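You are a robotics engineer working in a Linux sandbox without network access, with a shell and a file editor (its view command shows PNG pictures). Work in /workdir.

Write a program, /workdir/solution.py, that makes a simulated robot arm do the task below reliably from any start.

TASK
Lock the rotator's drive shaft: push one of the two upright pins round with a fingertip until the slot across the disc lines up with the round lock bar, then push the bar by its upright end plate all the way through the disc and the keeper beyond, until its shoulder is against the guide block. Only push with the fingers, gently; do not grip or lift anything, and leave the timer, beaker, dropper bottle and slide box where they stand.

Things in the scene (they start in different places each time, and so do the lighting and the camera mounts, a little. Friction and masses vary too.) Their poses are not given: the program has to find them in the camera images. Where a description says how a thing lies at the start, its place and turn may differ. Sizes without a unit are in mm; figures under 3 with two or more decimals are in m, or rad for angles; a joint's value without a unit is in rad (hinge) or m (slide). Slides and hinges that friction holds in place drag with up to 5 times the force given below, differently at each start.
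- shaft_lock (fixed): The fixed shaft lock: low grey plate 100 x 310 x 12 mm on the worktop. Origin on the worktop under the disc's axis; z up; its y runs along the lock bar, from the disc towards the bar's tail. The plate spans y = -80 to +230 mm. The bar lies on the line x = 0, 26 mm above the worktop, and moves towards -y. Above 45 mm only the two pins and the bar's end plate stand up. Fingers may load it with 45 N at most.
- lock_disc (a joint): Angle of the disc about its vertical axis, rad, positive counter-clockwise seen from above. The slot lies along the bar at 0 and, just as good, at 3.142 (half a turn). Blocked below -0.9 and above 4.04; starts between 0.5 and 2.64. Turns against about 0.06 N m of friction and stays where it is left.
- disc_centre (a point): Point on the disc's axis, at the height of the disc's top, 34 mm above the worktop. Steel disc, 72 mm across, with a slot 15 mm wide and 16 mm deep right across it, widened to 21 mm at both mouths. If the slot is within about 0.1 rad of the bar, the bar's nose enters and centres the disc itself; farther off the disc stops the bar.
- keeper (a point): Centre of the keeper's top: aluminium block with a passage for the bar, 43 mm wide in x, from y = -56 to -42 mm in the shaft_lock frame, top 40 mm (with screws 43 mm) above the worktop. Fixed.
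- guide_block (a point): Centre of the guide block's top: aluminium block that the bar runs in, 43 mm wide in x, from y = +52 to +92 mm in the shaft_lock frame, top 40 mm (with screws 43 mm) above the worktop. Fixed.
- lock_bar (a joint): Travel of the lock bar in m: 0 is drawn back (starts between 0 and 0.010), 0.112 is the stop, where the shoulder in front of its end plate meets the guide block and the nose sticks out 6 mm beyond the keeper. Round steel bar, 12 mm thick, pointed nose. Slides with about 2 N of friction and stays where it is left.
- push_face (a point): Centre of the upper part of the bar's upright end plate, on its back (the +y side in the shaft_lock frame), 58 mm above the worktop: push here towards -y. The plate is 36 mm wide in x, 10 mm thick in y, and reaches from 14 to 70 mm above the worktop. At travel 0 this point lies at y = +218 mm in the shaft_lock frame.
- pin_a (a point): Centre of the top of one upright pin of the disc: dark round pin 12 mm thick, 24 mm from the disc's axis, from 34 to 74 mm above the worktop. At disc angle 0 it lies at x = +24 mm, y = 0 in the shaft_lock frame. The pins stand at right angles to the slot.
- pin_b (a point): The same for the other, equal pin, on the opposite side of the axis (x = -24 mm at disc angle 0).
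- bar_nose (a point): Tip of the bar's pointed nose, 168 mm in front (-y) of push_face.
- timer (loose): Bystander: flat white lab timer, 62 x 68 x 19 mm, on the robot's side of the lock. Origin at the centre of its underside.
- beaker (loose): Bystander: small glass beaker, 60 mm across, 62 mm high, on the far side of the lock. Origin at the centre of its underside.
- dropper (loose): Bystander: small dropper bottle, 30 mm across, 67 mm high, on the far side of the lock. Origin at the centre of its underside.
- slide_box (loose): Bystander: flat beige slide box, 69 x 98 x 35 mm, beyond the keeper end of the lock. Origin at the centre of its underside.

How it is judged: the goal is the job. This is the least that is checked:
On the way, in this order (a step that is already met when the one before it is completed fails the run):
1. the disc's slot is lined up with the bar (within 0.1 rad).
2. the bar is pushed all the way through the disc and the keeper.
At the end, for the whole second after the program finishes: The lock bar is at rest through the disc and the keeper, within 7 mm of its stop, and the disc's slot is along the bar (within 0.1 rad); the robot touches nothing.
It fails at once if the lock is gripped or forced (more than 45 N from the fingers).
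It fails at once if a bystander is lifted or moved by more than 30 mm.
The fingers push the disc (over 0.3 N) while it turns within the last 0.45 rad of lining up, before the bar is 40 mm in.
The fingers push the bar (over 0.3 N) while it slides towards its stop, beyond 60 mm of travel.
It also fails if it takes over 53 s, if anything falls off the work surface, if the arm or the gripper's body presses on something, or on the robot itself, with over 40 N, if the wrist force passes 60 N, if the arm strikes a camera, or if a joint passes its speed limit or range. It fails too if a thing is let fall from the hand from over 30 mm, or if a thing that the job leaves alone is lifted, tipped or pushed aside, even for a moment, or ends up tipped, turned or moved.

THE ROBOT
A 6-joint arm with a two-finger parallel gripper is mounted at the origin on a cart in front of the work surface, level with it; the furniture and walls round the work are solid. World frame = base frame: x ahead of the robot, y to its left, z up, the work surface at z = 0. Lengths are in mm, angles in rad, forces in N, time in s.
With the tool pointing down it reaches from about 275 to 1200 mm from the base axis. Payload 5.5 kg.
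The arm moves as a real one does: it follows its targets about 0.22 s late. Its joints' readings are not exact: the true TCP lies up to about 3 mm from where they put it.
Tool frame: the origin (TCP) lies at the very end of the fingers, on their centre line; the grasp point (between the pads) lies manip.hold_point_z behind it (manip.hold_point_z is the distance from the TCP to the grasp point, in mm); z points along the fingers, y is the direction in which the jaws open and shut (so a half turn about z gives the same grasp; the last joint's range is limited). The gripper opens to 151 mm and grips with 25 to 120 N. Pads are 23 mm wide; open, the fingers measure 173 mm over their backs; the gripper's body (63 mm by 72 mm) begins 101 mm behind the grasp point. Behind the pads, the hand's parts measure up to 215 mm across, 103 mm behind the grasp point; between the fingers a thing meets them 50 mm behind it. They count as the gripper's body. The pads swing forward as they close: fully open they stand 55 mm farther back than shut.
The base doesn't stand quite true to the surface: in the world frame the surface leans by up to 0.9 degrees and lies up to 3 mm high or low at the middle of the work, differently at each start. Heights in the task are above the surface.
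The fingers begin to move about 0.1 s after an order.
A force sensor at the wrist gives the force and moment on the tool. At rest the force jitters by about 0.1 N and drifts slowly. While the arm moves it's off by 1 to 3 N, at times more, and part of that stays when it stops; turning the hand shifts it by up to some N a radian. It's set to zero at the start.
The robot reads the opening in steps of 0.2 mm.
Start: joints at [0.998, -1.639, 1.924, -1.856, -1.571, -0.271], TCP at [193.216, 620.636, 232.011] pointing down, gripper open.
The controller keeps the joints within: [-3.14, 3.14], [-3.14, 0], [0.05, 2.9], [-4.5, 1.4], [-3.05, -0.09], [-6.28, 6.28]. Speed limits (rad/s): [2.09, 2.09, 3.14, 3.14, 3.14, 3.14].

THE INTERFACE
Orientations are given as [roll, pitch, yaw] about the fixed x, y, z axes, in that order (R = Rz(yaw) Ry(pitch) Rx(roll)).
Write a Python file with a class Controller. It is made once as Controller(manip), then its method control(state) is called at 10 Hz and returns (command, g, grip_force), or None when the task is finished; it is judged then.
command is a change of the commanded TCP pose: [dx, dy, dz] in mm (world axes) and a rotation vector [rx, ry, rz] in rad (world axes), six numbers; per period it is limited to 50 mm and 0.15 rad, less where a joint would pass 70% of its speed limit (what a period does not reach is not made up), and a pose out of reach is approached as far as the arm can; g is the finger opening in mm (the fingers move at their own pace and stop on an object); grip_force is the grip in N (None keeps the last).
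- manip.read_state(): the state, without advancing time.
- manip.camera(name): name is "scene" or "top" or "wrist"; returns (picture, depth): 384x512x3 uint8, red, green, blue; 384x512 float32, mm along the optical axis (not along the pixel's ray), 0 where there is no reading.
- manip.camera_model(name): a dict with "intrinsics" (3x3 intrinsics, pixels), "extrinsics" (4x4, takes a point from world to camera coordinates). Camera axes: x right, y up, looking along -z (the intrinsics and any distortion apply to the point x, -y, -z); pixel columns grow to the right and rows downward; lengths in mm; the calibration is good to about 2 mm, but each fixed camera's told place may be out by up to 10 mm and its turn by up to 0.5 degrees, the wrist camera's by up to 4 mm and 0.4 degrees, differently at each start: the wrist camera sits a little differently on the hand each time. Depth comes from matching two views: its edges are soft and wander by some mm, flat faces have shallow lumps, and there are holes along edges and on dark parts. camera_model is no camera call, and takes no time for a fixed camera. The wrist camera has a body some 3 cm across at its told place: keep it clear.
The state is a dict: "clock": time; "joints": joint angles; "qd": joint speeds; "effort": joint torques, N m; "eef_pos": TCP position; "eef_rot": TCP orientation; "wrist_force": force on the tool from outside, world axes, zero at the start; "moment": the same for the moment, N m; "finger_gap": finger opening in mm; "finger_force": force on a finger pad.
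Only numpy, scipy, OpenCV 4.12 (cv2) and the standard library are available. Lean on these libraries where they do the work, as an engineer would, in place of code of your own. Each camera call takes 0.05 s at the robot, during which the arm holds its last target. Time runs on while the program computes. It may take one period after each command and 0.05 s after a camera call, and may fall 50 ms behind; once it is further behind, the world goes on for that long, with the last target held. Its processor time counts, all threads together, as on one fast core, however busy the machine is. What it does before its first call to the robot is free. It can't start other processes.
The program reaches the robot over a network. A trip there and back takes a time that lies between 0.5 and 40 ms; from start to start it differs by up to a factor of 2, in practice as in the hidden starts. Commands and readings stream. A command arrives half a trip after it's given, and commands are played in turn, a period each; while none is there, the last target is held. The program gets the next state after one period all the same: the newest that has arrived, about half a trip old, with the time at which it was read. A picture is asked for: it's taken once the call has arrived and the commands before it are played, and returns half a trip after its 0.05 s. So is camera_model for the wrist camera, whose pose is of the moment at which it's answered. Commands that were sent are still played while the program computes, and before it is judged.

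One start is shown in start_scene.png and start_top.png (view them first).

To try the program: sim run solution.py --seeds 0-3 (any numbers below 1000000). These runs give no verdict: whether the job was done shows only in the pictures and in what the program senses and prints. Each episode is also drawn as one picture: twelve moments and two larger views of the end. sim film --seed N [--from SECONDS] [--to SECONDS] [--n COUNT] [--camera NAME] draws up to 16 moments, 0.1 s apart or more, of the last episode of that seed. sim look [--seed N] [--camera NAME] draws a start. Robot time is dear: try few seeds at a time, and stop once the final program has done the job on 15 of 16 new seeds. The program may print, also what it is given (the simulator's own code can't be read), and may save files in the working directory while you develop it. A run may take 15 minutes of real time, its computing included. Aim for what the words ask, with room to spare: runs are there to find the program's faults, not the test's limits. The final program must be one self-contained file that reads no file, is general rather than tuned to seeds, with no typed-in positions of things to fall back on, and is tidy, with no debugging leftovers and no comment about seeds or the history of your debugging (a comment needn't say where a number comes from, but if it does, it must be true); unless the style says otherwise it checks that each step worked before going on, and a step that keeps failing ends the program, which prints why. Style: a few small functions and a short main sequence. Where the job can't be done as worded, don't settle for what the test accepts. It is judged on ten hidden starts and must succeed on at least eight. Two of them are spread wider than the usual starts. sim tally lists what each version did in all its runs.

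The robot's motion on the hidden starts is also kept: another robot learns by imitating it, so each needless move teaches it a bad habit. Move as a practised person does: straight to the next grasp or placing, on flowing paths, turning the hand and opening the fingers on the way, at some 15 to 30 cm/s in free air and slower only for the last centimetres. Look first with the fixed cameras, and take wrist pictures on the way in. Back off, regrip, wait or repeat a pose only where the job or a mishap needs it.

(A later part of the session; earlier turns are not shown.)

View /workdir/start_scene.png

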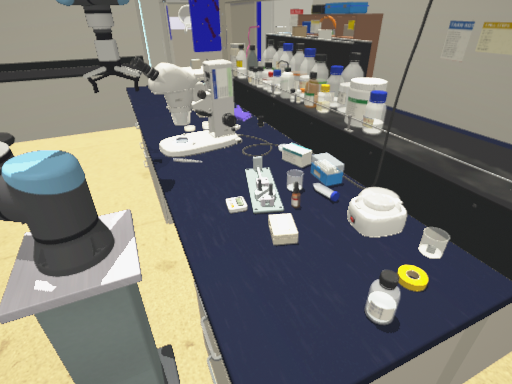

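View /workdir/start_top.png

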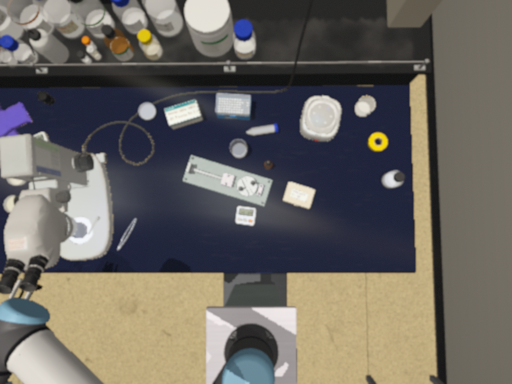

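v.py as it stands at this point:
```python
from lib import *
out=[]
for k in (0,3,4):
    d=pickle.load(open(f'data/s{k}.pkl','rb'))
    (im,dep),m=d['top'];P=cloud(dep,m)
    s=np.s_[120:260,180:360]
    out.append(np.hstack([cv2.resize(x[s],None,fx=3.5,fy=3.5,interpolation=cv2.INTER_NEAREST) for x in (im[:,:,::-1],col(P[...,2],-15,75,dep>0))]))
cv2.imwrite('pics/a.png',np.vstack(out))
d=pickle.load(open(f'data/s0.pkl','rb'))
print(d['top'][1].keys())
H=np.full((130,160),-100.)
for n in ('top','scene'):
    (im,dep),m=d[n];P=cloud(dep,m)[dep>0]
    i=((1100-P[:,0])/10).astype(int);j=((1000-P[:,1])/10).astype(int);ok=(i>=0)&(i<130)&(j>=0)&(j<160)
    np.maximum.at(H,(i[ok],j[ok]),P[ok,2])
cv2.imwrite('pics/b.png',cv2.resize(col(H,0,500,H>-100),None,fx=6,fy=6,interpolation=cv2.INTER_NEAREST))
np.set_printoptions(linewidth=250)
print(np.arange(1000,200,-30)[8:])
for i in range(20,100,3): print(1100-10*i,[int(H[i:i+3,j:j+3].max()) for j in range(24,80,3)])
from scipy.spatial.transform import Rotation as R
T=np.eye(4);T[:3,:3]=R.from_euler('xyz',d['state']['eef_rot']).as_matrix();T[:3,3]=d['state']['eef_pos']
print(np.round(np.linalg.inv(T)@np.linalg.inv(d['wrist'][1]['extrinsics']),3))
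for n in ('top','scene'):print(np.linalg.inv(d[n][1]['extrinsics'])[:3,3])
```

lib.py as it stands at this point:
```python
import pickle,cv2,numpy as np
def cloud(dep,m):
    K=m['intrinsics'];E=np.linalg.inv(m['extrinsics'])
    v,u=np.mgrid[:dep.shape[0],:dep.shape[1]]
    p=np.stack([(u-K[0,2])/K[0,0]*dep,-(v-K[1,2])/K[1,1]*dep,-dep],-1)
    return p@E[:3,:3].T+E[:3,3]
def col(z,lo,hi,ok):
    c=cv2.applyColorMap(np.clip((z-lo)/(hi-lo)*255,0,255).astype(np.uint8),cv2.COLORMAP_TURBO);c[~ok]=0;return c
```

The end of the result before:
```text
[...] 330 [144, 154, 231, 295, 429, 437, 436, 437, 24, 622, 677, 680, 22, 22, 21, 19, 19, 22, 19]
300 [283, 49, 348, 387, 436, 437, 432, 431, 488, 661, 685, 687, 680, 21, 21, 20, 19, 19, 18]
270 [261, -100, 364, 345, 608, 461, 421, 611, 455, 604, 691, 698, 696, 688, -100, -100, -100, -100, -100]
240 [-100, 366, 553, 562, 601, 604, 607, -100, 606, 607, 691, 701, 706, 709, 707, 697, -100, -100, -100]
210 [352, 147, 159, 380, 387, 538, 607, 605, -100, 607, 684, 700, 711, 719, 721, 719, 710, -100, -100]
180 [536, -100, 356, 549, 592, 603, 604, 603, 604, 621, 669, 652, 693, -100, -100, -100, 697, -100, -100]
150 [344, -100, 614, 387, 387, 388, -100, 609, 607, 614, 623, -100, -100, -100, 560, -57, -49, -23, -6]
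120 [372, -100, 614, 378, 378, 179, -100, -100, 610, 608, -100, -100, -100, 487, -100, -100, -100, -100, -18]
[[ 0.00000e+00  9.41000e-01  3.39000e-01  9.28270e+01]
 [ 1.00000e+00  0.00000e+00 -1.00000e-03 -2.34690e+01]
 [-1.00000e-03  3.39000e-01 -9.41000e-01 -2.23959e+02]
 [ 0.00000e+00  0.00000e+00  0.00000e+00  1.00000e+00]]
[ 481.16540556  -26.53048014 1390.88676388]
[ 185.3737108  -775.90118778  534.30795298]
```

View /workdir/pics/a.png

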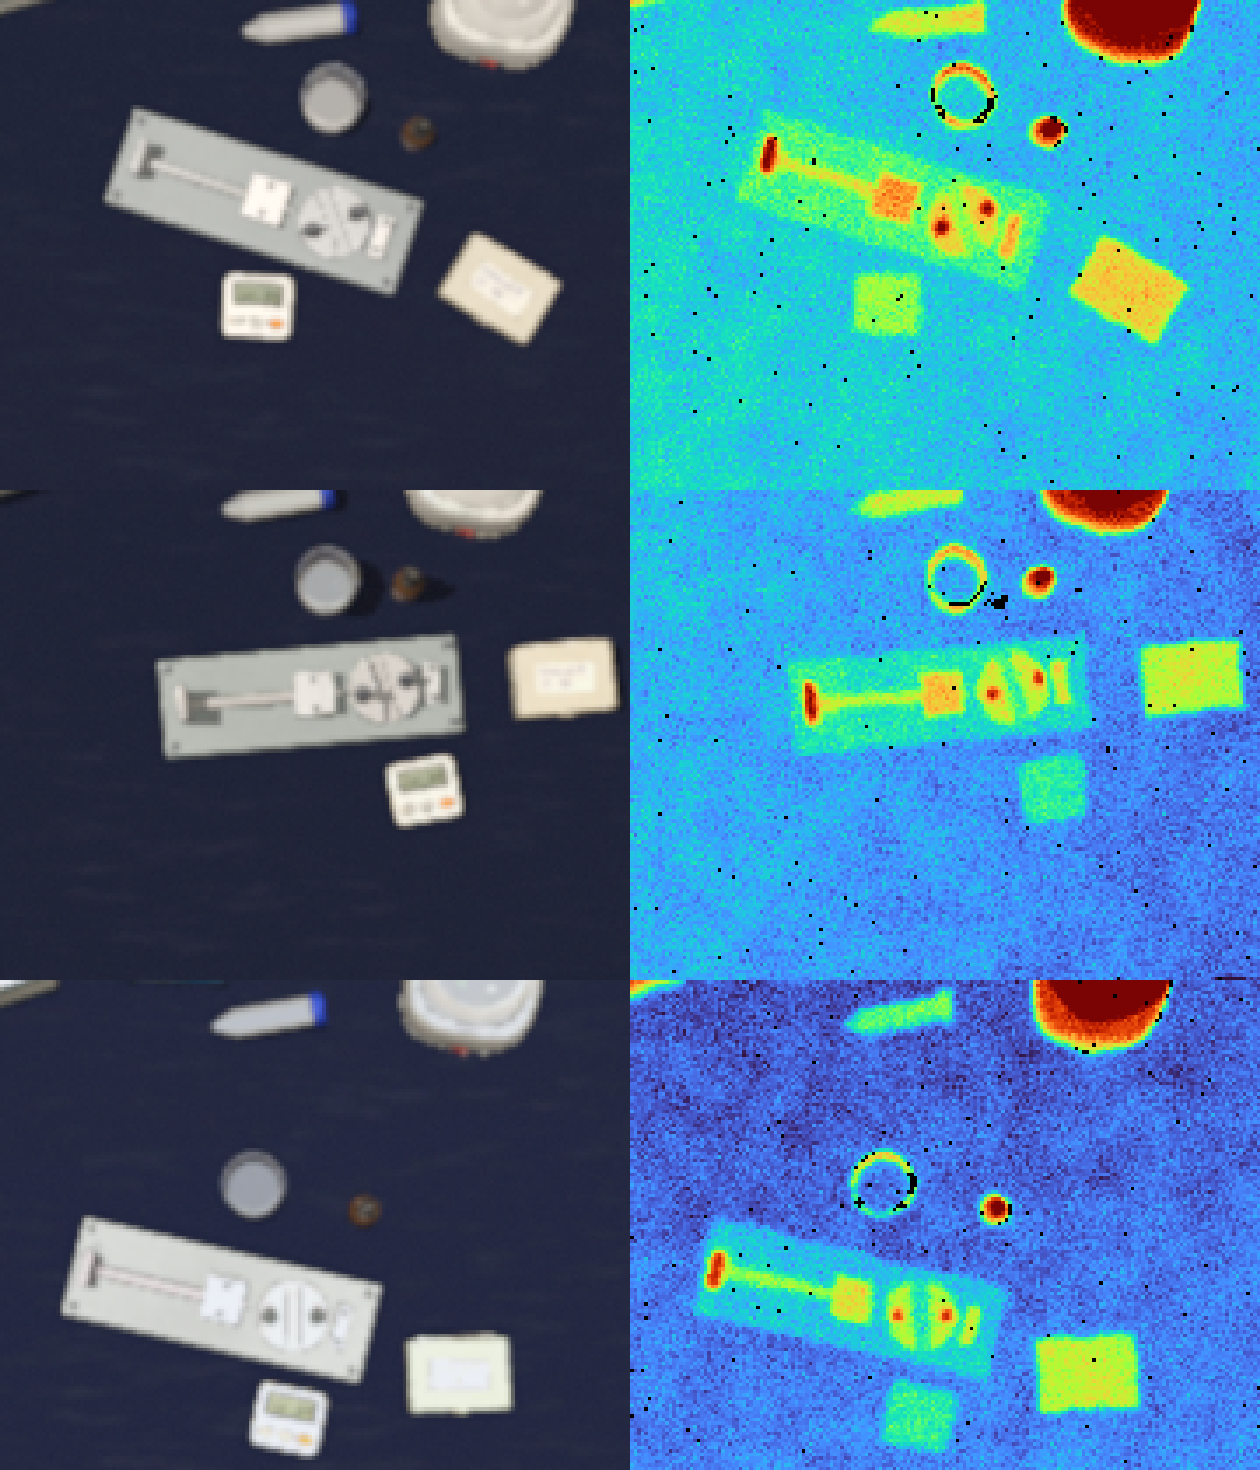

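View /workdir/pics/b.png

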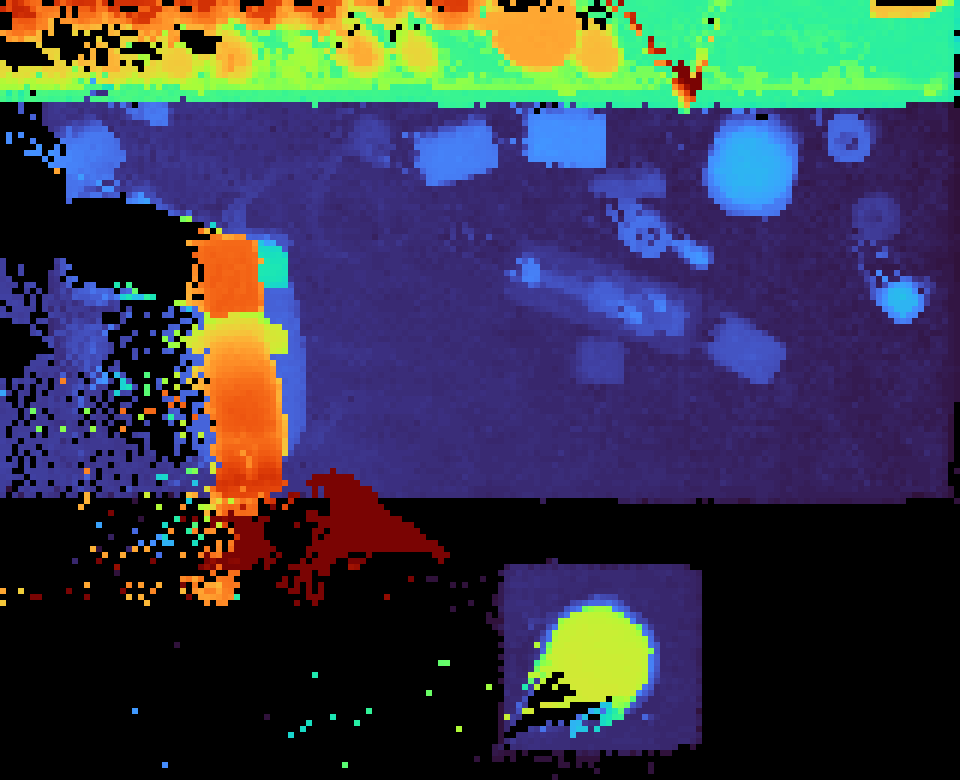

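```bash
cd /workdir; cat > per.py <<'E'
import cv2, numpy as np
from scipy.optimize import least_squares
from scipy.spatial.transform import Rotation

def rot_z(a):
    return Rotation.from_rotvec([0, 0, a]).as_matrix()

def point_cloud(depth, model):
    k, to_world = model["intrinsics"], np.linalg.inv(model["extrinsics"])
    v, u = np.nonzero(depth > 0)
    d = depth[v, u]
    p = np.c_[(u - k[0, 2]) / k[0, 0] * d, (k[1, 2] - v) / k[1, 1] * d, -d]
    return p @ to_world[:3, :3].T + to_world[:3, 3]

def worktop_plane(p):
    p = p[np.abs(p[:, 2]) < 40]
    a = np.c_[p[:, :2], np.ones(len(p))]
    plane = np.array([0, 0, np.median(p[:, 2])])
    for band in (15, 8, 5, 5):
        near = np.abs(p[:, 2] - a @ plane) < band
        plane = np.linalg.lstsq(a[near], p[near, 2], rcond=None)[0]
    return plane

def lock_height(x, y):
    h = np.where((abs(x) < 50) & (abs(y - 75) < 155), 12.0, 0.0)
    h[(abs(x) < 6) & (y > 45) & (y < 208)] = 32
    h[np.hypot(x, y) < 36] = 34
    h[(abs(x) < 21.5) & ((abs(y + 49) < 7) | (abs(y - 72) < 20))] = 40
    h[(abs(x) < 18) & (abs(y - 208) < 8)] = 45
    return h

def find_lock(p):
    cell=4.0
    lo,hi=np.array([200,-600.]),np.array([1000,600.])
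    p=p[np.all((p[:,:2]>lo)&(p[:,:2]<hi),1)]
    plane=worktop_plane(p)
    h=np.clip(p[:,2]-p[:,:2]@plane[:2]-plane[2],-5,45)
    shape=((hi-lo)/cell).astype(int)
    idx=np.ravel_multi_index(((p[:,:2]-lo)/cell).astype(int).T,shape)
    blur=lambda w: cv2.GaussianBlur(np.bincount(idx,w,shape.prod()).reshape(shape).astype(np.float32),(0,0),0.8)
    H=blur(h)/(blur(None)+1e-3)
    n=43
    gx,gy=np.mgrid[-n:n+1,-n:n+1]*cell
    def match(yaw):
        c,s=np.cos(yaw),np.sin(yaw)
        x,y=c*gx+s*gy,-s*gx+c*gy+75
        mask=((abs(x)<60)&(abs(y-75)<165))
        t=lock_height(x,y).astype(np.float32)*mask
        r=cv2.matchTemplate(H*H,mask.astype(np.float32),cv2.TM_CCORR)-2*cv2.matchTemplate(H,t,cv2.TM_CCORR)+(t*t).sum()
        i=np.unravel_index(r.argmin(),r.shape)
        return np.sqrt(r[i]/mask.sum()),yaw,*(lo+(np.array(i)+n+.5)*cell-75*np.array([-s,c]))
    rs=sorted(map(match,np.arange(-np.pi,np.pi,0.12)))
    best=min(map(match,rs[0][1]+np.arange(-4,5)*0.02))
    return best,plane,[r for r in rs if abs(r[1]-best[1])>0.5][0],p
E
cat > v.py <<'E'
from per import *
import pickle,time
np.set_printoptions(precision=3,suppress=True)
for k in range(8):
    d=pickle.load(open(f'data/s{k}.pkl','rb'))
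    (im,dep),m=d['top'];t=time.process_time()
    b,pl,sec,p=find_lock(point_cloud(dep,m))
    q=(p-[b[2],b[3],pl@[b[2],b[3],1]])@rot_z(b[1]); q=q[(np.hypot(q[:,0],q[:,1])<36)&(q[:,2]>50)]
    th=np.angle(((q[:,0]+1j*q[:,1]-(q[:,0]+1j*q[:,1]).mean())**2).sum())/2%np.pi
    print(np.array(b),pl,np.array(sec[:2]),len(q),th,time.process_time()-t)
E
python3 v.py
```

```text
[  5.309  -0.322 586.294 -77.155] [-0.002  0.009 10.745] [10.055  2.858] 26 2.290800716042846 0.512794878
[  5.527  -0.122 540.903 -12.446] [-0.014  0.005  7.054] [10.13   2.978] 19 1.1649365572210066 0.4442768170000002
[  5.674   0.298 460.05  -25.685] [ 0.013 -0.001 -6.338] [10.537 -2.902] 21 0.7246971596422356 0.4327681400000003
[   5.372    0.058  594.378 -140.872] [0.005 0.013 1.204] [10.284 -3.142] 17 1.819918208636854 0.44566536800000023
[  5.496  -0.262 470.604 -50.448] [-0.012 -0.001  3.928] [9.739 2.858] 17 1.8053151665809681 0.4426398520000001
[  5.546   0.258 449.166  45.49 ] [-0.001  0.013 -5.505] [10.432 -2.902] 21 0.612079806262471 0.472263758
[  5.556   0.078 539.875 -32.77 ] [-0.008 -0.002 11.468] [10.468 -3.022] 21 2.595933977362015 0.459003112
[  5.579  -0.362 439.468 -92.15 ] [ 0.015  0.013 -9.724] [10.064  2.738] 19 1.1583907889900142 0.45470943499999983
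```

```bash
cd /workdir; mkdir -p w; cat per.py > ex1.py; cat >> ex1.py <<'E'

import pickle, os
from scipy.interpolate import BSpline
class Controller:
    def __init__(s,m):
        s.m=m; s.g=s.main(); s.log=[]; s.pics=[]
    def control(s,st):
        s.st=st; s.log.append(st)
        return next(s.g,None)
    def go(s,pts,speed):
        pts=np.array([s.cmd]+list(pts),float); k=min(3,len(pts)-1)
        c=BSpline(np.r_[[0]*k,np.linspace(0,1,len(pts)-k+1),[1]*k],pts,k)(np.linspace(0,1,200))
        L=np.r_[0,np.cumsum(np.linalg.norm(np.diff(c,axis=0)*[1,1,1,150],axis=1))]
        n=int(np.ceil(L[-1]/speed*15))+2
        for t in np.arange(1,n+1)/n:
            q=np.array([np.interp(L[-1]*t*t*(3-2*t),L,c[:,i]) for i in range(4)])
            d=q-s.cmd; s.cmd=q
            yield [*d[:3],0,0,d[3]],0,25
    def wait(s,n):
        for _ in range(n): yield [0]*6,0,25
    def pic(s):
        s.pics.append((s.m.camera_model('wrist'),s.m.camera('wrist'),s.m.camera_model('wrist'),s.m.read_state(),s.cmd.copy()))
    def main(s):
        s.cmd=np.r_[s.st['eef_pos'],s.st['eef_rot'][2]]
        b,pl,_,p=find_lock(point_cloud(s.m.camera('top')[1],s.m.camera_model('top')))
        q=(p-[b[2],b[3],pl@[b[2],b[3],1]])@rot_z(b[1]); q=q[(np.hypot(q[:,0],q[:,1])<36)&(q[:,2]>50)]
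        z=q[:,0]+1j*q[:,1]; phi=np.angle(((z-z.mean())**2).sum())/2
        def at(phi,z,sg=np.sign(phi)): return np.r_[np.array([b[2],b[3],z])+rot_z(b[1]+phi)@[-24,-sg*25,0],b[1]+phi]
        a=at(phi,130)
        yield from s.go([s.cmd+[0,-300,0,0],a+[0,0,90,0],a],300)
        s.pic(); yield from s.wait(5); s.pic()
        yield from s.go([at(phi,95)],150); yield from s.wait(5); s.pic()
        yield from s.go([at(0,95)],150); yield from s.wait(5); s.pic()
        pickle.dump(dict(b=b,phi=phi,pics=s.pics,log=s.log),open('/workdir/w/%d.pkl'%len(os.listdir('/workdir/w')),'wb'))
E
sim run ex1.py --seeds 0,3,4 || sim run ex1.py --seeds 3-4; ls pics w
cat > v.py <<'E'
from lib import *
import os
out=[]
for k in range(len(os.listdir('w'))):
    d=pickle.load(open(f'w/{k}.pkl','rb'))
    r=[]
    for i in (2,3):
        m,(im,dep),m2,st,cmd=d['pics'][i]
        r.append(np.vstack([im[:,:,::-1],col(cloud(dep,m)[...,2],-5,100,dep>0)]))
    out.append(np.vstack(r))
cv2.imwrite('pics/a.png',np.hstack(out))
E
python3 v.py
```

View /workdir/pics/a.png

```text
seed 0: ran (10.44 s, 0.19 s of it while the program computed)
  peaks (forces smoothed over 0.04 s; joint_speed as a share of its limit): {'wrist_N': 0.47, 'joint_speed': 0.29}
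seed 3: ran (9.49 s, 0.14 s of it while the program computed)
  peaks (forces smoothed over 0.04 s; joint_speed as a share of its limit): {'wrist_N': 0.54, 'joint_speed': 0.38}
seed 4: ran (11.01 s, 0.14 s of it while the program computed)
  peaks (forces smoothed over 0.04 s; joint_speed as a share of its limit): {'wrist_N': 0.48, 'joint_speed': 0.3}
seed 0 drawn, picture: /workdir/pics/film_11_0.png
seed 3 drawn, picture: /workdir/pics/film_11_3.png
seed 4 drawn, picture: /workdir/pics/film_11_4.png
3 run
pics:
a.png
b.png
film_11_0.png
film_11_3.png
film_11_4.png
look_1.png
tops.png

w:
0.pkl
1.pkl
2.pkl
```

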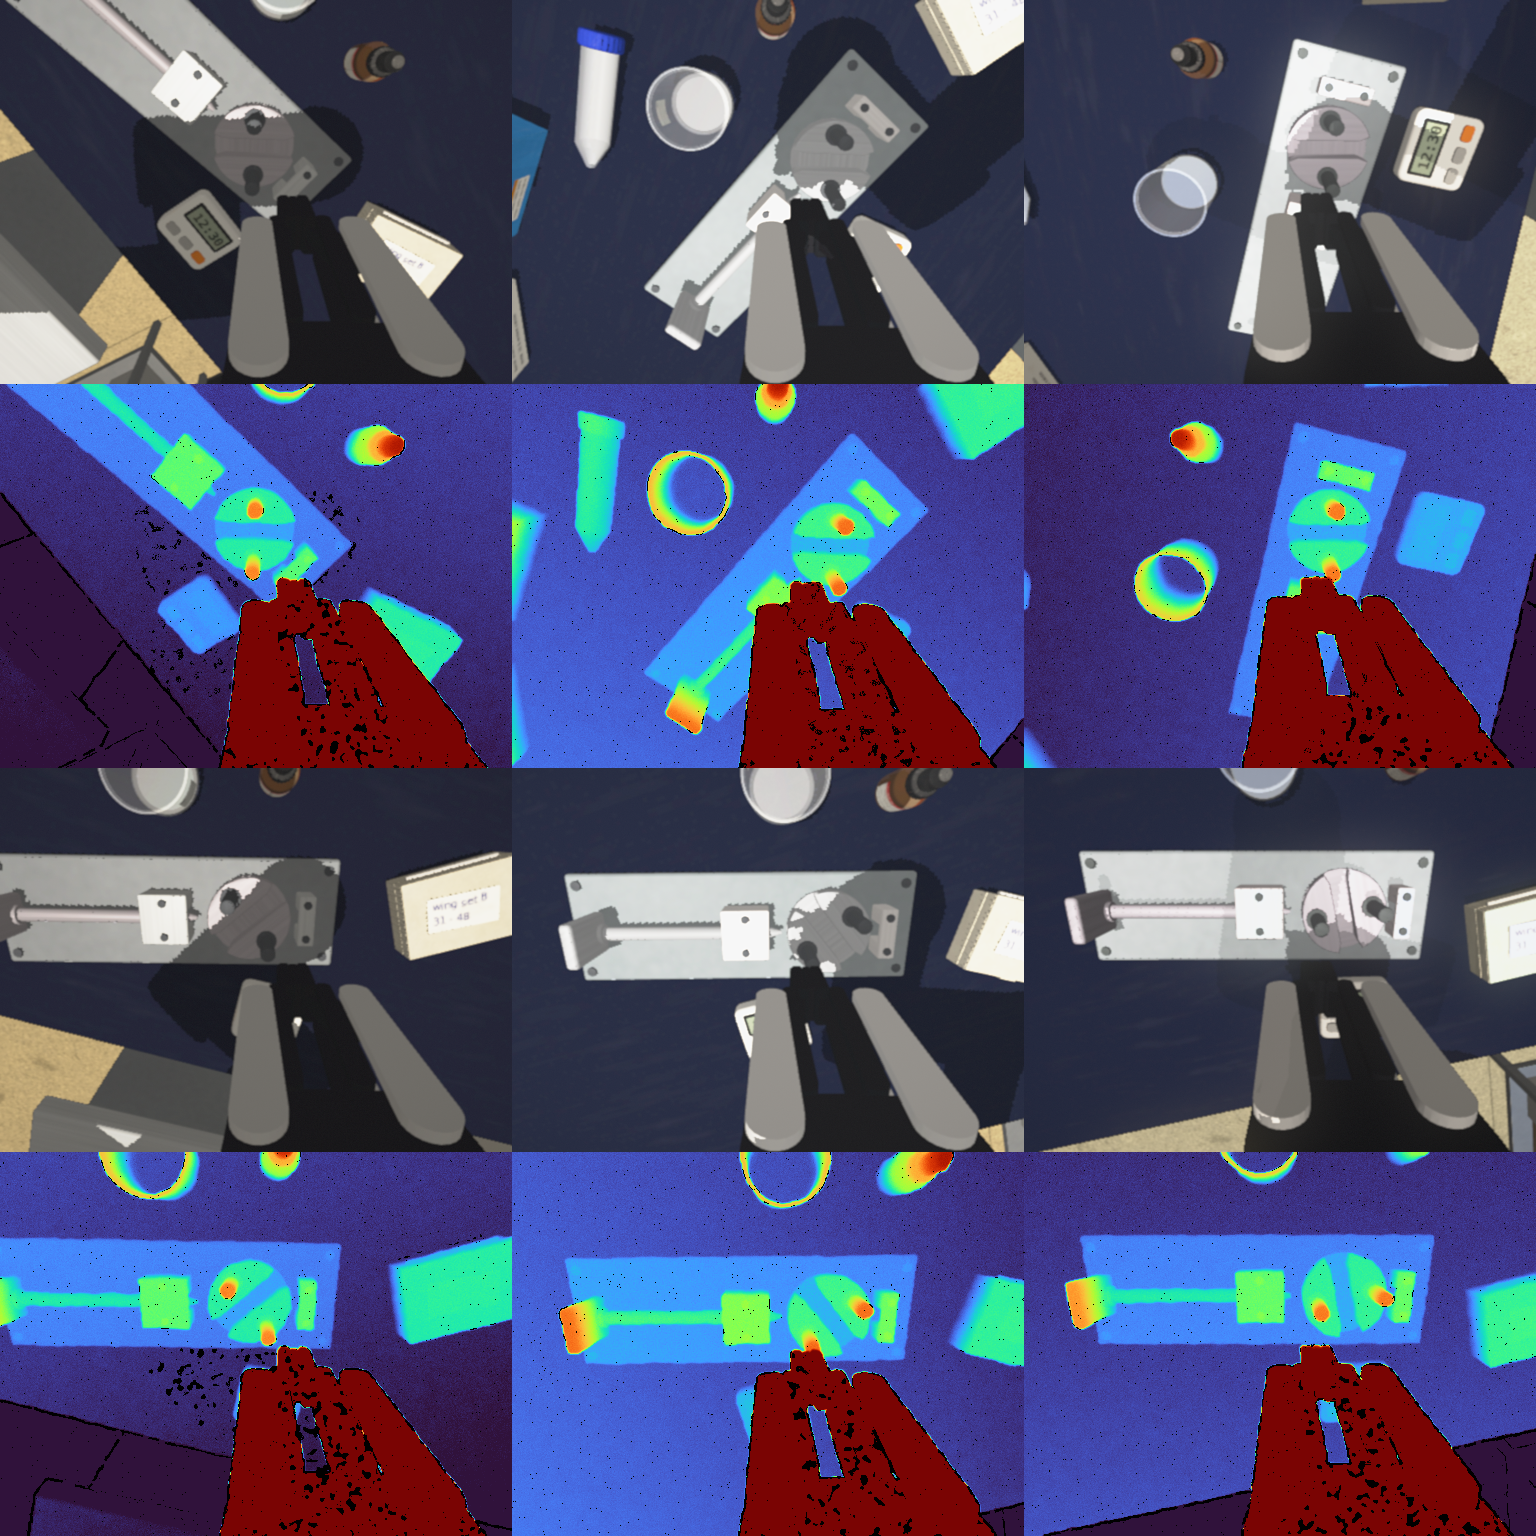

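```bash
cd /workdir; cat > v.py <<'E'
from per import *
import pickle
np.set_printoptions(precision=2,suppress=True,linewidth=200)
ims=[]
for k in range(3):
    d=pickle.load(open(f'w/{k}.pkl','rb'))
    print(d['b'],d['phi'])
    for i in range(4):
        m,(im,dep),m2,st,cmd=d['pics'][i]
        print(st['clock'],st['eef_pos']-cmd[:3],st['eef_rot'],st['finger_gap'],st['finger_force'],st['wrist_force'],np.linalg.inv(m['extrinsics'])[:3,3]-np.linalg.inv(m2['extrinsics'])[:3,3])
    p=point_cloud(dep,m); q=(p-st['eef_pos'])@Rotation.from_euler('xyz',st['eef_rot']).as_matrix()
    T=np.eye(4);T[:3,:3]=Rotation.from_euler('xyz',st['eef_rot']).as_matrix();T[:3,3]=st['eef_pos']
    print(np.linalg.inv(T)@np.linalg.inv(m['extrinsics']))
    q=q[(q[:,2]<10)&(q[:,2]>-70)&(abs(q[:,1])<50)&(abs(q[:,0])<50)]
    img=np.zeros((500,1000,3),np.uint8)
    for g in range(-50,51,10):
        img[:,np.clip(250+g*5,0,499)]=60;img[:,np.clip(750+g*5,0,999)]=60;img[np.clip(400+g*5,0,499)]=60
    img[(400+q[:,2]*5).astype(int),(250+q[:,1]*5).astype(int)]=255
    q=q[abs(q[:,1])<10]
    img[(400+q[:,2]*5).astype(int),(750+q[:,0]*5).astype(int)]=255
    ims.append(np.hstack([img,cv2.resize(np.clip(im[170:270,245:345,::-1]*2.5,0,255).astype(np.uint8),None,fx=5,fy=5)]))
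cv2.imwrite('pics/a.png',np.vstack(ims))
for s in d['log'][:30:2]: print(s['clock'],s['eef_pos'],s['finger_gap'])
E
python3 v.py
```

View /workdir/pics/a.png

View /workdir/pics/film_11_0.png

```text
(np.float64(5.673827231223924), np.float64(0.29840734641021), np.float64(460.0498734311678), np.float64(-25.68544539632491)) 0.7246971596422356
4.3917 [-0.86  1.2   4.38] [-3.14  0.    1.02] 0.0 0.0 [-0.13 -0.35 -0.34] [-0.77  1.1   3.32]
4.9917 [ 0.01 -0.    0.04] [ 3.14 -0.    1.02] -0.0 0.0 [-0.27  0.08 -0.07] [-0.01  0.01  0.03]
6.1917 [-0.01 -0.    0.08] [-3.14 -0.    1.02] 0.0 0.0 [0.1  0.11 0.  ] [-0.    0.    0.09]
8.1833 [ 0.02 -0.    0.  ] [ 3.14 -0.    0.3 ] 0.0 0.0 [ 0.1  -0.39 -0.16] [-0.01  0.04  0.  ]
[[   0.      0.94    0.34   92.83]
 [   1.     -0.     -0.    -23.5 ]
 [  -0.      0.34   -0.94 -223.95]
 [   0.      0.      0.      1.  ]]
(np.float64(5.308750871993856), np.float64(-0.32159265358979056), np.float64(586.2941526837212), np.float64(-77.15499141323309)) -0.8507919375469474
5.1417 [-0.92  0.82  3.72] [ 3.14  0.   -1.17] 0.0 0.0 [-0.35 -1.59 -1.11] [-0.37  0.93  2.61]
5.7417 [-0.02  0.02  0.02] [ 3.14  0.   -1.17] 0.0 0.0 [ 0.25 -1.19  0.08] [-0.    0.01  0.02]
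6.9333 [-0.02  0.02  0.09] [ 3.14  0.   -1.17] 0.0 0.0 [ 0.11 -1.02  0.07] [-0.    0.    0.09]
9.1333 [0.02 0.01 0.01] [ 3.14 -0.   -0.32] 0.0 0.0 [ 0.45 -0.79  0.02] [ 0.01 -0.05  0.  ]
[[  -0.      0.94    0.34   92.85]
 [   1.      0.     -0.    -23.43]
 [  -0.      0.34   -0.94 -223.95]
 [   0.      0.      0.      1.  ]]
(np.float64(5.495956784490604), np.float64(-0.26159265358979056), np.float64(470.60354877541687), np.float64(-50.44844842984817)) -1.336277487008825
5.0 [-0.64  0.74  3.62] [ 3.14  0.   -1.59] 0.0 0.0 [ 0.68  0.68 -0.25] [-0.01  0.83  2.8 ]
5.6 [0.   0.01 0.02] [ 3.14  0.   -1.6 ] 0.0 0.0 [0.66 0.72 0.19] [-0.    0.01  0.02]
6.8 [0.01 0.   0.1 ] [ 3.14  0.   -1.6 ] -0.0 0.0 [0.66 0.54 0.19] [-0.    0.    0.09]
9.7 [0.02 0.   0.01] [ 3.14 -0.   -0.26] 0.0 0.0 [0.26 0.45 0.17] [ 0.01 -0.04  0.  ]
[[  -0.      0.94    0.34   92.84]
 [   1.      0.     -0.    -23.42]
 [  -0.      0.34   -0.94 -223.95]
 [   0.      0.      0.      1.  ]]
0.0 [193.21 620.63 232.  ] 150.72
0.4 [193.25 620.23 232.02] 142.848
0.6 [193.29 615.6  232.01] 112.896
0.8 [193.71 603.41 232.05] 75.264
1.0 [195.07 583.46 232.05] 43.2
1.2 [198.16 556.7  232.06] 11.136
1.4 [203.61 524.26 231.88] 0.0
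1.6 [211.88 487.53 231.47] 0.0
1.8 [223.12 447.8  230.73] -0.0
2.0 [237.2  406.24 229.59] 0.0
2.2 [253.85 363.82 227.98] 0.0
2.4 [272.65 321.36 225.89] 0.0
2.6 [293.16 279.46 223.23] 0.0
2.8 [314.92 238.64 220.02] 0.0
3.0 [337.47 199.32 216.18] 0.0
```

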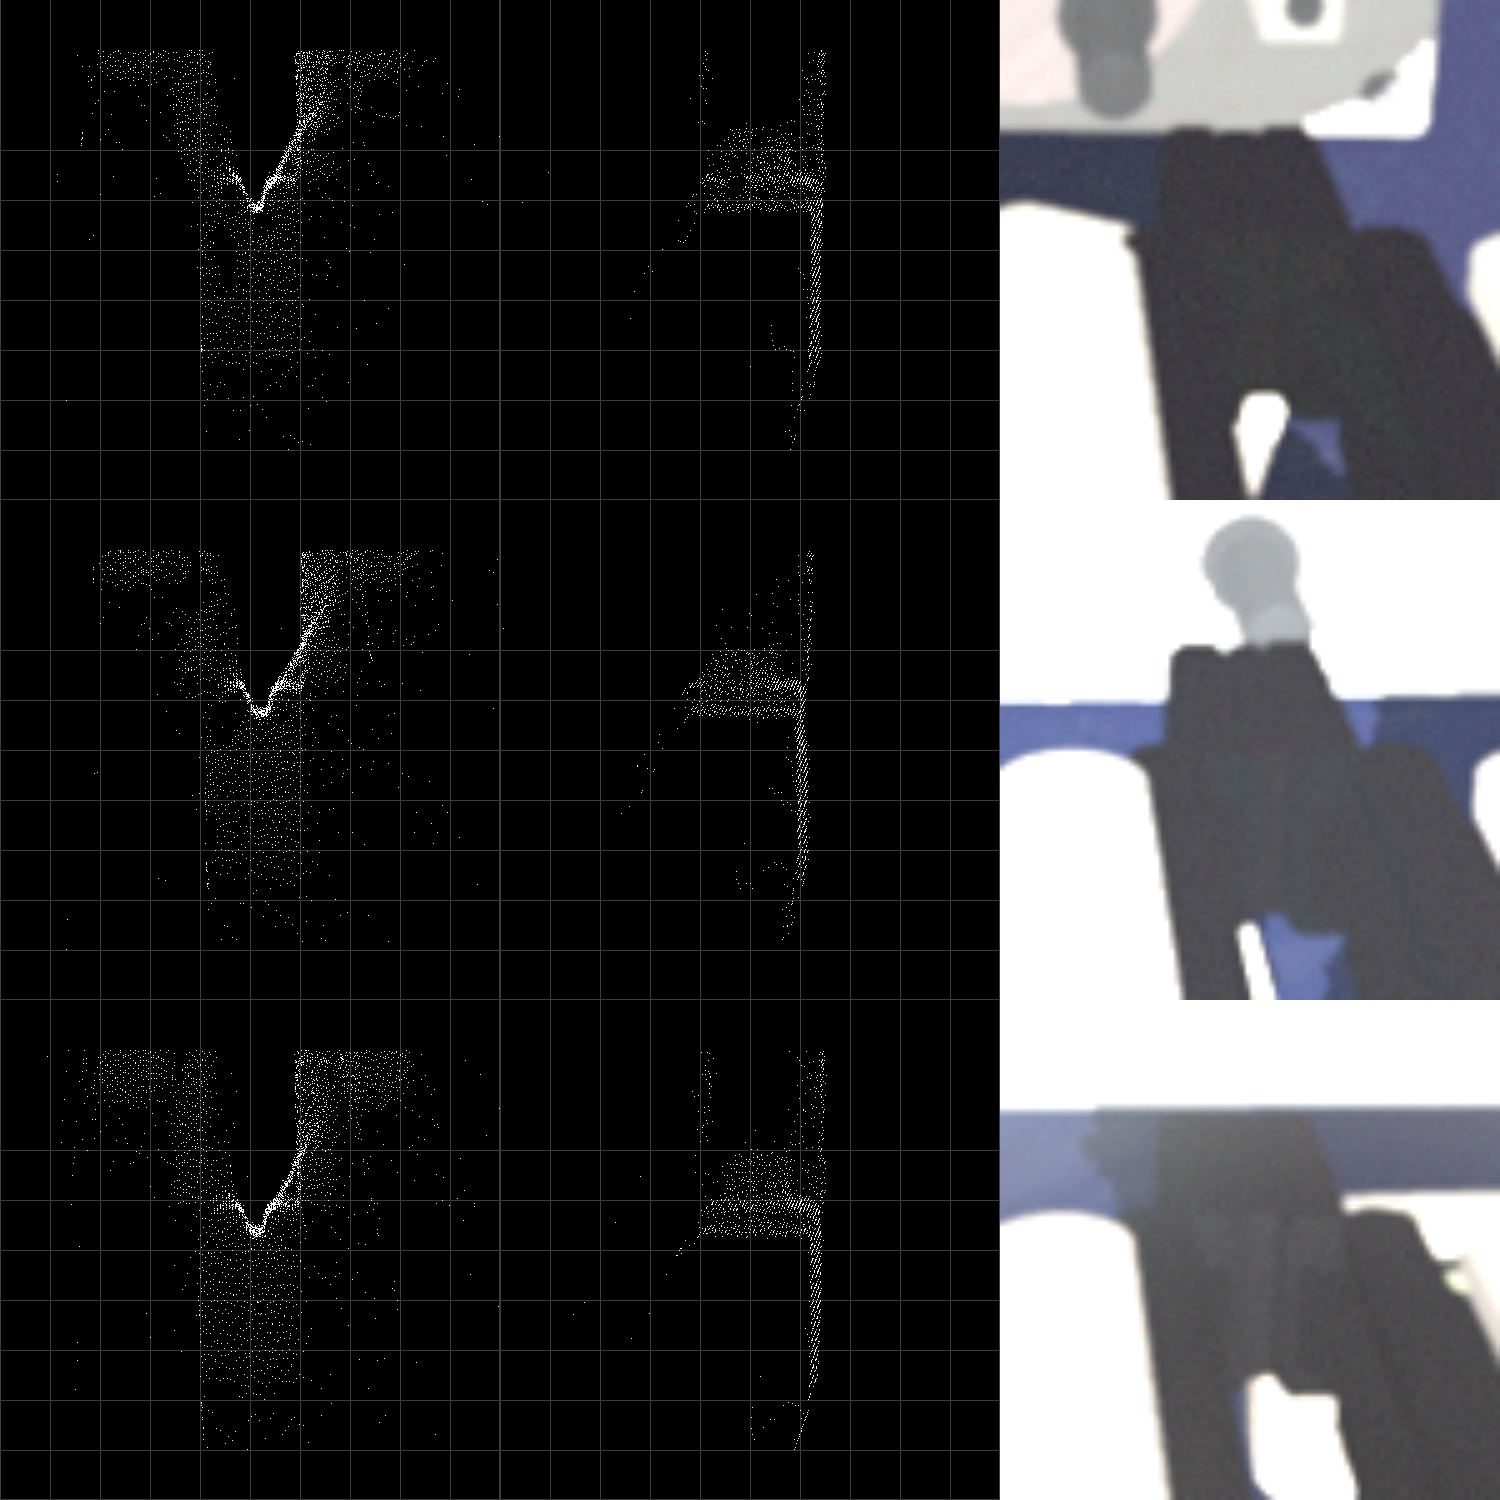

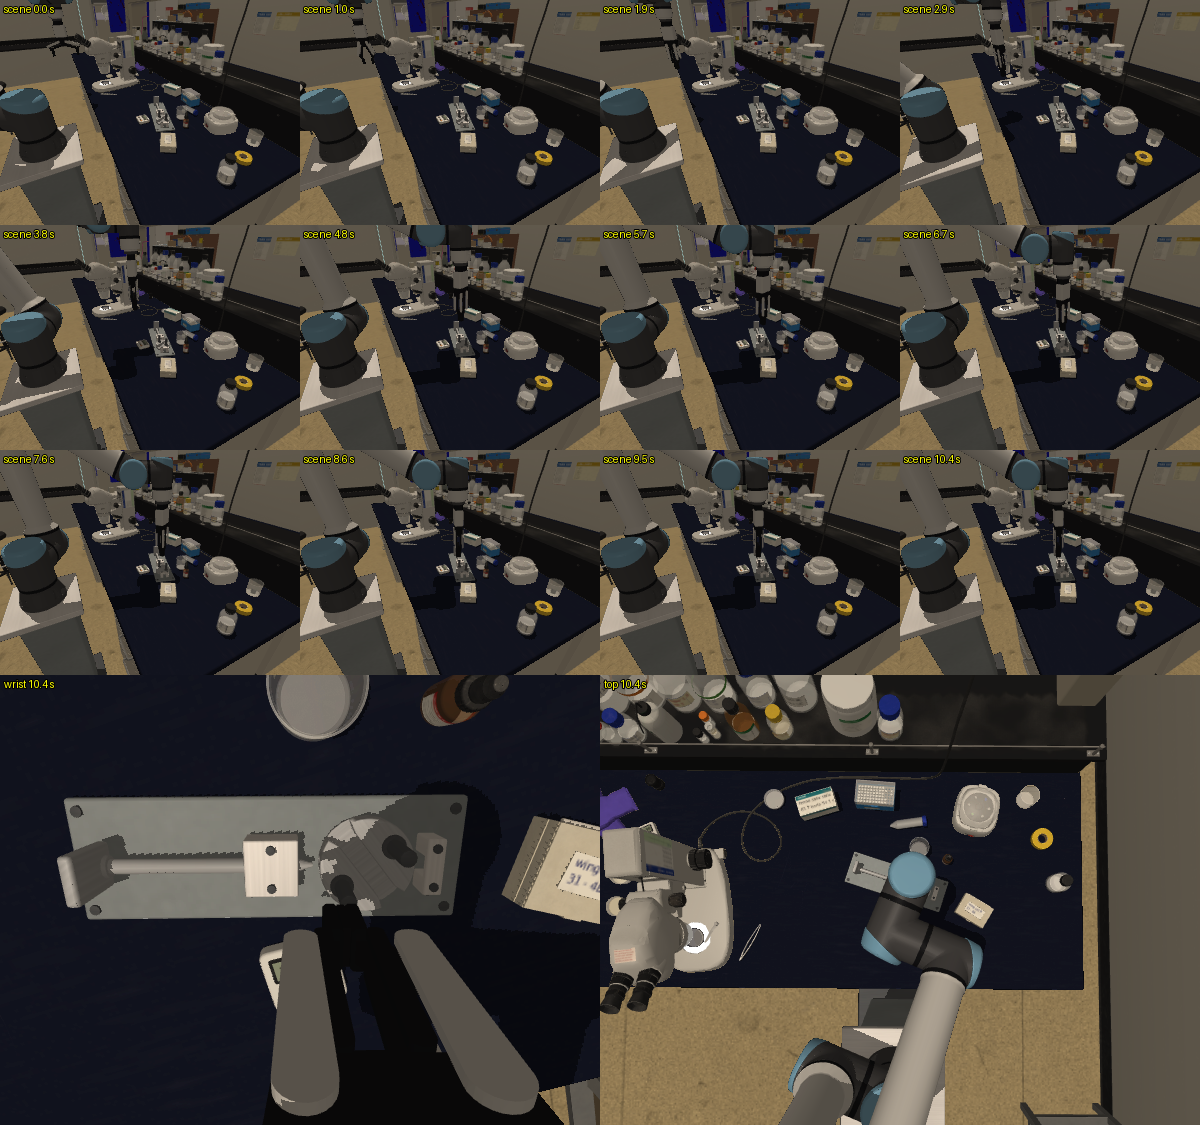

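```bash
cd /workdir; cat > solution.py <<'E'
"""Lock the rotator's shaft: turn the disc by one pin, then push the bar home.

The gripper stays shut and points down; all pushing is done with the back of one
fingertip. The lock is found by fitting its shape to depth pictures: roughly with the
top camera, then finely with the wrist camera. Units: mm, rad, N, s.

A `lock` is the vector [x, y, z, roll, pitch, yaw, disc angle, bar travel].
A hand `pose` is [x, y, z, yaw].
"""
import cv2
import numpy as np
from scipy.interpolate import BSpline
from scipy.optimize import least_squares
from scipy.spatial.transform import Rotation

YAW, DISC, TRAVEL = 5, 6, 7
PERIOD = 0.1

# Shapes, in the lock's frame.
PIN_ORBIT, PIN_RADIUS = 24.0, 6.0
FACE_Y, BAR_STOP = 218.0, 112.0
MOUTH_TRAVEL = 24.0                 # the nose is inside the slot's mouth from here on
TIP_HALF_WIDTH, TIP_HALF_THICK = 11.5, 10.5

# Fingertip heights above the worktop, and its gap to a part it goes down beside.
PUSH_Z, CLEAR_Z, LOOK_Z = 55.0, 95.0, 130.0
GAP = 7.0

FREE_SPEED, NEAR_SPEED, TURN_SPEED, PUSH_SPEED = 280.0, 80.0, 55.0, 70.0
TOUCH_SPEED, SEAT_SPEED = 25.0, 5.0
ACCEL = 450.0
YAW_LEVER = 60.0                    # mm of path that one rad of hand turn counts for

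GRIP = 40.0
BUMP_FORCE, JAM_FORCE, SEAT_FORCE = 10.0, 25.0, 5.0
LINED_UP, ALMOST_LINED_UP, SEATED = 0.025, 0.06, 3.0
TRIES = 3


class Failure(Exception):
    """A step that cannot be completed."""


# ---------------------------------------------------------------- seeing

def wrap(angle):
    """The angle modulo half a turn, nearest to zero."""
    return (angle + np.pi / 2) % np.pi - np.pi / 2


def axes(lock):
    return Rotation.from_euler("xyz", lock[3:6]).as_matrix()


def to_lock(points, lock):
    return (points - lock[:3]) @ axes(lock)


def transform(points, matrix):
    return points @ matrix[:3, :3].T + matrix[:3, 3]


def unproject(depth, intrinsics):
    """Camera-frame point of every pixel."""
    rows, cols = np.indices(depth.shape)
    return np.dstack([(cols - intrinsics[0, 2]) / intrinsics[0, 0] * depth,
                      (intrinsics[1, 2] - rows) / intrinsics[1, 1] * depth, -depth])


def prism(*gaps):
    """Signed distance to a solid bounded by faces at right angles, from the gaps to them."""
    return np.sqrt(sum(np.maximum(g, 0) ** 2 for g in gaps)) + np.minimum(np.maximum.reduce(gaps), 0)


def surface_distance(points, lock):
    """Signed distance from world points to the lock and the worktop under it."""
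    x, y, z = to_lock(points, lock).T
    cos, sin = np.cos(lock[DISC]), np.sin(lock[DISC])
    across, along = abs(cos * x + sin * y), abs(cos * y - sin * x)
    x, bar_y = abs(x), y + lock[TRAVEL]
    slot = prism(across - np.interp(along, [22, 35], [7.5, 10.5]), 18 - z)
    return np.minimum.reduce([
        z,
        prism(x - 50, abs(y - 75) - 155, z - 12),                                   # plate
        prism(x - 21.5, np.minimum(abs(y + 49) - 7, abs(y - 72) - 20), z - 40),     # blocks
        np.maximum(prism(np.hypot(x, y) - 36, z - 34), -slot),                      # disc
        prism(np.hypot(across - PIN_ORBIT, along) - PIN_RADIUS, z - 74),            # pins
        prism(np.hypot(x, z - 26) - 6, abs(bar_y - 132) - 78),                      # bar
        prism(x - 18, abs(bar_y - FACE_Y + 5) - 5, abs(z - 42) - 28)])              # end plate


def thin(points, count):
    """About `count` of the points, evenly picked."""
    return points[np.linspace(0, len(points) - 1, min(count, len(points))).astype(int)]


def best_shift(points, lock, indices, shifts):
    """The lock, with whichever shift of the given entries suits the points best."""
    trials = np.tile(lock, (len(shifts), 1))
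    trials[:, indices] += np.reshape(shifts, (len(shifts), -1))
    return min(trials, key=lambda t: np.minimum(abs(surface_distance(points, t)), 8).sum())


def fit_lock(points, lock, search=0):
    """Fit the lock to a point cloud, from a guess that may be `search` mm out."""
    x, y, z = to_lock(points, lock).T
    over = (abs(x) < 57 + search) & (abs(y - 75) < 162 + search) & (abs(z - 30) < 55)
    on_disc = over & (np.hypot(x, y) < 40 + search)
    on_tail = over & (abs(x) < 20 + search) & (y > 95) & (z > 45)
    if on_disc.sum() < 100:
        raise Failure("the disc is not in view")
    whole, disc, tail = thin(points[over], 1500), thin(points[on_disc], 1500), thin(points[on_tail], 150)
    if search:
        steps = np.linspace(-search, search, 7)
        lock = best_shift(whole[::2], lock, [0, 1], [(a, b) for a in steps for b in steps])
    lock = best_shift(disc[::3], lock, [DISC], np.arange(-6, 6) * np.pi / 12)
    if len(tail) > 10:
        lock = best_shift(tail, lock, [TRAVEL], np.linspace(0, BAR_STOP, 15) - lock[TRAVEL])
    sample = np.vstack([whole, disc, tail])
    scale = np.array([1, 1, 1, 0.01, 0.01, 0.01, 0.04, 1])
    # The weak pull towards the guess holds what is out of view.
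    fit = least_squares(lambda step: np.r_[surface_distance(sample, lock + step * scale), 0.05 * step],
                        np.zeros(8), loss="cauchy", f_scale=2.0, max_nfev=12, ftol=1e-4)
    if np.mean(abs(fit.fun) < 5) < 0.7:
        raise Failure("the depth picture does not match the lock's shape")
    return lock + fit.x * scale


def worktop_plane(points):
    """Coefficients (a, b, c) of the worktop z = a x + b y + c."""
    points = thin(points[abs(points[:, 2]) < 40], 4000)
    basis = np.c_[points[:, :2], np.ones(len(points))]
    return least_squares(lambda c: basis @ c - points[:, 2], [0, 0, np.median(points[:, 2])],
                         loss="cauchy", f_scale=3.0, x_scale=[1e-3, 1e-3, 1]).x


def find_lock(points):
    """Search a height map of the bench within reach for the lock, at any turn."""
    cell, low, high = 6.0, np.array([150.0, -600.0]), np.array([990.0, 600.0])
    points = points[np.all((points[:, :2] > low) & (points[:, :2] < high), axis=1)]
    plane = worktop_plane(points)
    height = np.clip(points[:, 2] - points[:, :2] @ plane[:2] - plane[2], -5, 45)
    grid = dict(bins=((high - low) / cell).astype(int), range=np.c_[low, high])
    total, count = (np.histogram2d(*points[:, :2].T, weights=w, **grid)[0] for w in (height, None))
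    relief = np.float32(cv2.GaussianBlur(total, (0, 0), 0.6) / (cv2.GaussianBlur(count, (0, 0), 0.6) + 1e-3))
    half = 29
    dx, dy = np.mgrid[-half:half + 1, -half:half + 1] * cell

    def match(yaw):
        cos, sin = np.cos(yaw), np.sin(yaw)
        x, y = abs(cos * dx + sin * dy), cos * dy - sin * dx + 75
        template = np.select([(x < 18) & (abs(y - 208) < 8),
                              (x < 21.5) & ((abs(y + 49) < 7) | (abs(y - 72) < 20)),
                              (np.hypot(x, y) < 36) | ((x < 6) & (abs(y - 130) < 80)),
                              (x < 50) & (abs(y - 75) < 155)], [45, 40, 33, 12])
        mask = (x < 60) & (abs(y - 75) < 165)
        cost = cv2.matchTemplate(relief, np.float32(template), cv2.TM_SQDIFF, mask=np.uint8(mask))
        corner = np.array(np.unravel_index(cost.argmin(), cost.shape))
        origin = low + (corner + half + 0.5) * cell - 75 * np.array([-sin, cos])
        return cost.min() / mask.sum(), yaw, *origin

    _, yaw, x, y = min(map(match, np.arange(-np.pi, np.pi, 0.12)))
    lean = Rotation.from_rotvec([plane[1], -plane[0], 0]) * Rotation.from_euler("z", yaw)
    lock = np.r_[x, y, plane @ [x, y, 1], lean.as_euler("xyz"), 0, 0]
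    return fit_lock(points, fit_lock(points, lock))


def mount_error(tool_points):
    """How far the wrist camera misplaces the shut fingertips, in the tool frame."""
    x, y, z = tool_points.T
    side = tool_points[(abs(x - TIP_HALF_WIDTH) < 8) & (abs(y) < 18) & (abs(z + 20) < 8)]
    if len(side) < 50:
        raise Failure("the wrist camera does not see the fingertips")
    return np.array([np.median(side[:, 0]) - TIP_HALF_WIDTH, np.percentile(side[:, 1], [15, 85]).mean(), 0])
E
cat > v.py <<'E'
from solution import *
import pickle,time
np.set_printoptions(precision=3,suppress=True,linewidth=200)
tops=[]
for k in range(8):
    d=pickle.load(open(f'data/s{k}.pkl','rb'))
    (im,dep),m=d['top'];t=time.process_time()
    L=find_lock(transform(unproject(dep,m['intrinsics'])[dep>0],np.linalg.inv(m['extrinsics'])))
    print(L,time.process_time()-t);tops.append(L)
for k in range(3):
    d=pickle.load(open(f'w/{k}.pkl','rb'))
    L0=min(tops,key=lambda L:np.hypot(*(L[:2]-d['b'][2:])));print(L0)
    for i in range(4):
        m,(im,dep),m2,st,cmd=d['pics'][i]
        if i==0:
            m3,_,_,st,_=d['pics'][1]
            T=np.eye(4);T[:3,:3]=Rotation.from_euler('xyz',st['eef_rot']).as_matrix();T[:3,3]=st['eef_pos']
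            C=np.linalg.inv(m3['extrinsics']@T)
        t=time.process_time()
        q=transform(unproject(dep,m['intrinsics']),C)
        e=mount_error(q[dep>0]); q-=e
        hand=(dep>0)&((q[...,2]<-25)|((abs(q[...,0])<14)&(abs(q[...,1])<12)&(q[...,2]<5)))
        ok=(dep>0)&~(cv2.dilate(np.uint8(hand),np.ones((7,7)))>0)
        p=transform(q[ok],np.linalg.inv(C@m['extrinsics']))
        t1=time.process_time()-t
        L=fit_lock(p,L0,24);L1=fit_lock(p,L);L2=fit_lock(p,L1+[2,1,0,0,0,0.01,0.1,0])
        print(e,L,L1[[0,1,2,5,6,7]],L2[6],'%.3f %.3f'%(t1,time.process_time()-t))
E
OMP_NUM_THREADS=1 python3 v.py
```

```text
[587.3   -76.162   8.681   0.005  -0.007  -0.299  -0.918   9.122] 0.330313572
[541.55  -12.083  -0.432   0.      0.002  -0.108   1.161   5.845] 0.28245119799999996
[460.704 -24.799  -0.245  -0.007  -0.014   0.295   0.687   4.532] 0.24165996699999992
[ 593.625 -142.191    1.576    0.016   -0.015    0.054   -1.327    5.31 ] 0.21241575699999982
[470.539 -51.874  -2.089  -0.004   0.031  -0.265  -1.308   5.371] 0.2143162460000001
[450.298  44.598  -4.833   0.01   -0.009   0.261   0.603   2.967] 0.20679389699999984
[537.532 -31.01    7.544  -0.002  -0.006   0.077  -0.52    7.02 ] 0.20422905699999983
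[438.316 -90.067  -4.593   0.015  -0.026  -0.366   1.173   7.819] 0.2440651370000002
[460.704 -24.799  -0.245  -0.007  -0.014   0.295   0.687   4.532]
[ 1.592 -0.297  0.   ] [462.272 -18.627   0.08    0.005  -0.012   0.285   0.694   5.677] [462.354 -18.357   0.087   0.286   0.696   5.547] 0.7007331334321838 0.020 0.128
[ 1.683 -0.548  0.   ] [462.834 -19.269  -0.67    0.005  -0.01    0.282   0.705   3.684] [462.558 -18.856  -0.676   0.281   0.706   7.677] 0.6969660724116151 0.019 0.129
[ 1.625 -1.066  0.   ] [463.251 -19.362  -0.756   0.005  -0.011   0.282   0.708   6.43 ] [463.138 -19.452  -0.752   0.282   0.708   5.28 ] 0.7090614678283598 0.020 0.141
[1.67  0.186 0.   ] [461.433 -18.707  -0.676   0.007  -0.013   0.284   0.705  14.244] [461.368 -18.41   -0.689   0.282   0.702  14.557] 0.7017519998013385 0.019 0.137
[587.3   -76.162   8.681   0.005  -0.007  -0.299  -0.918   9.122]
[-0.909  0.233  0.   ] [579.366 -75.664   2.959   0.016   0.004  -0.312  -0.901   8.938] [579.451 -75.653   3.017  -0.313  -0.904   8.957] -0.9030293472915932 0.020 0.147
[-0.776  0.195  0.   ] [579.554 -75.697   2.298   0.015   0.005  -0.314  -0.901   8.668] [579.64  -75.576   2.316  -0.315  -0.899   8.817] -0.9009926548296118 0.017 0.162
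[-0.931  0.496  0.   ] [579.734 -76.026   2.3     0.015   0.004  -0.317  -0.896   8.599] [579.929 -75.986   2.327  -0.315  -0.901   8.664] -0.9003016645209816 0.019 0.192
[-0.931  0.827  0.   ] [580.011 -76.995   2.384   0.016   0.009  -0.315  -0.902   8.465] [580.037 -77.018   2.4    -0.314  -0.905   8.376] -0.9000489700003973 0.018 0.136
[470.539 -51.874  -2.089  -0.004   0.031  -0.265  -1.308   5.371]
[ 1.591 -0.501  0.   ] [477.823 -55.489   1.231   0.001   0.012  -0.252  -1.353   4.714] [477.673 -55.508   1.21   -0.258  -1.348   4.714] -1.347482466402509 0.018 0.178
[ 1.614 -0.472  0.   ] [477.788 -55.631   0.607   0.002   0.012  -0.259  -1.352   4.262] [477.875 -55.66    0.603  -0.259  -1.343   4.262] -1.3452547723041575 0.021 0.185
[ 1.539 -0.426  0.   ] [477.741 -56.09    0.528   0.001   0.012  -0.262  -1.336   5.371] [477.63  -56.133   0.514  -0.262  -1.347   5.371] -1.3476859499200429 0.023 0.144
[ 1.502 -0.349  0.   ] [477.952 -58.253   0.617  -0.      0.014  -0.261  -1.337   3.128] [477.906 -58.099   0.659  -0.262  -1.339   3.327] -1.3402676096857404 0.027 0.179
```

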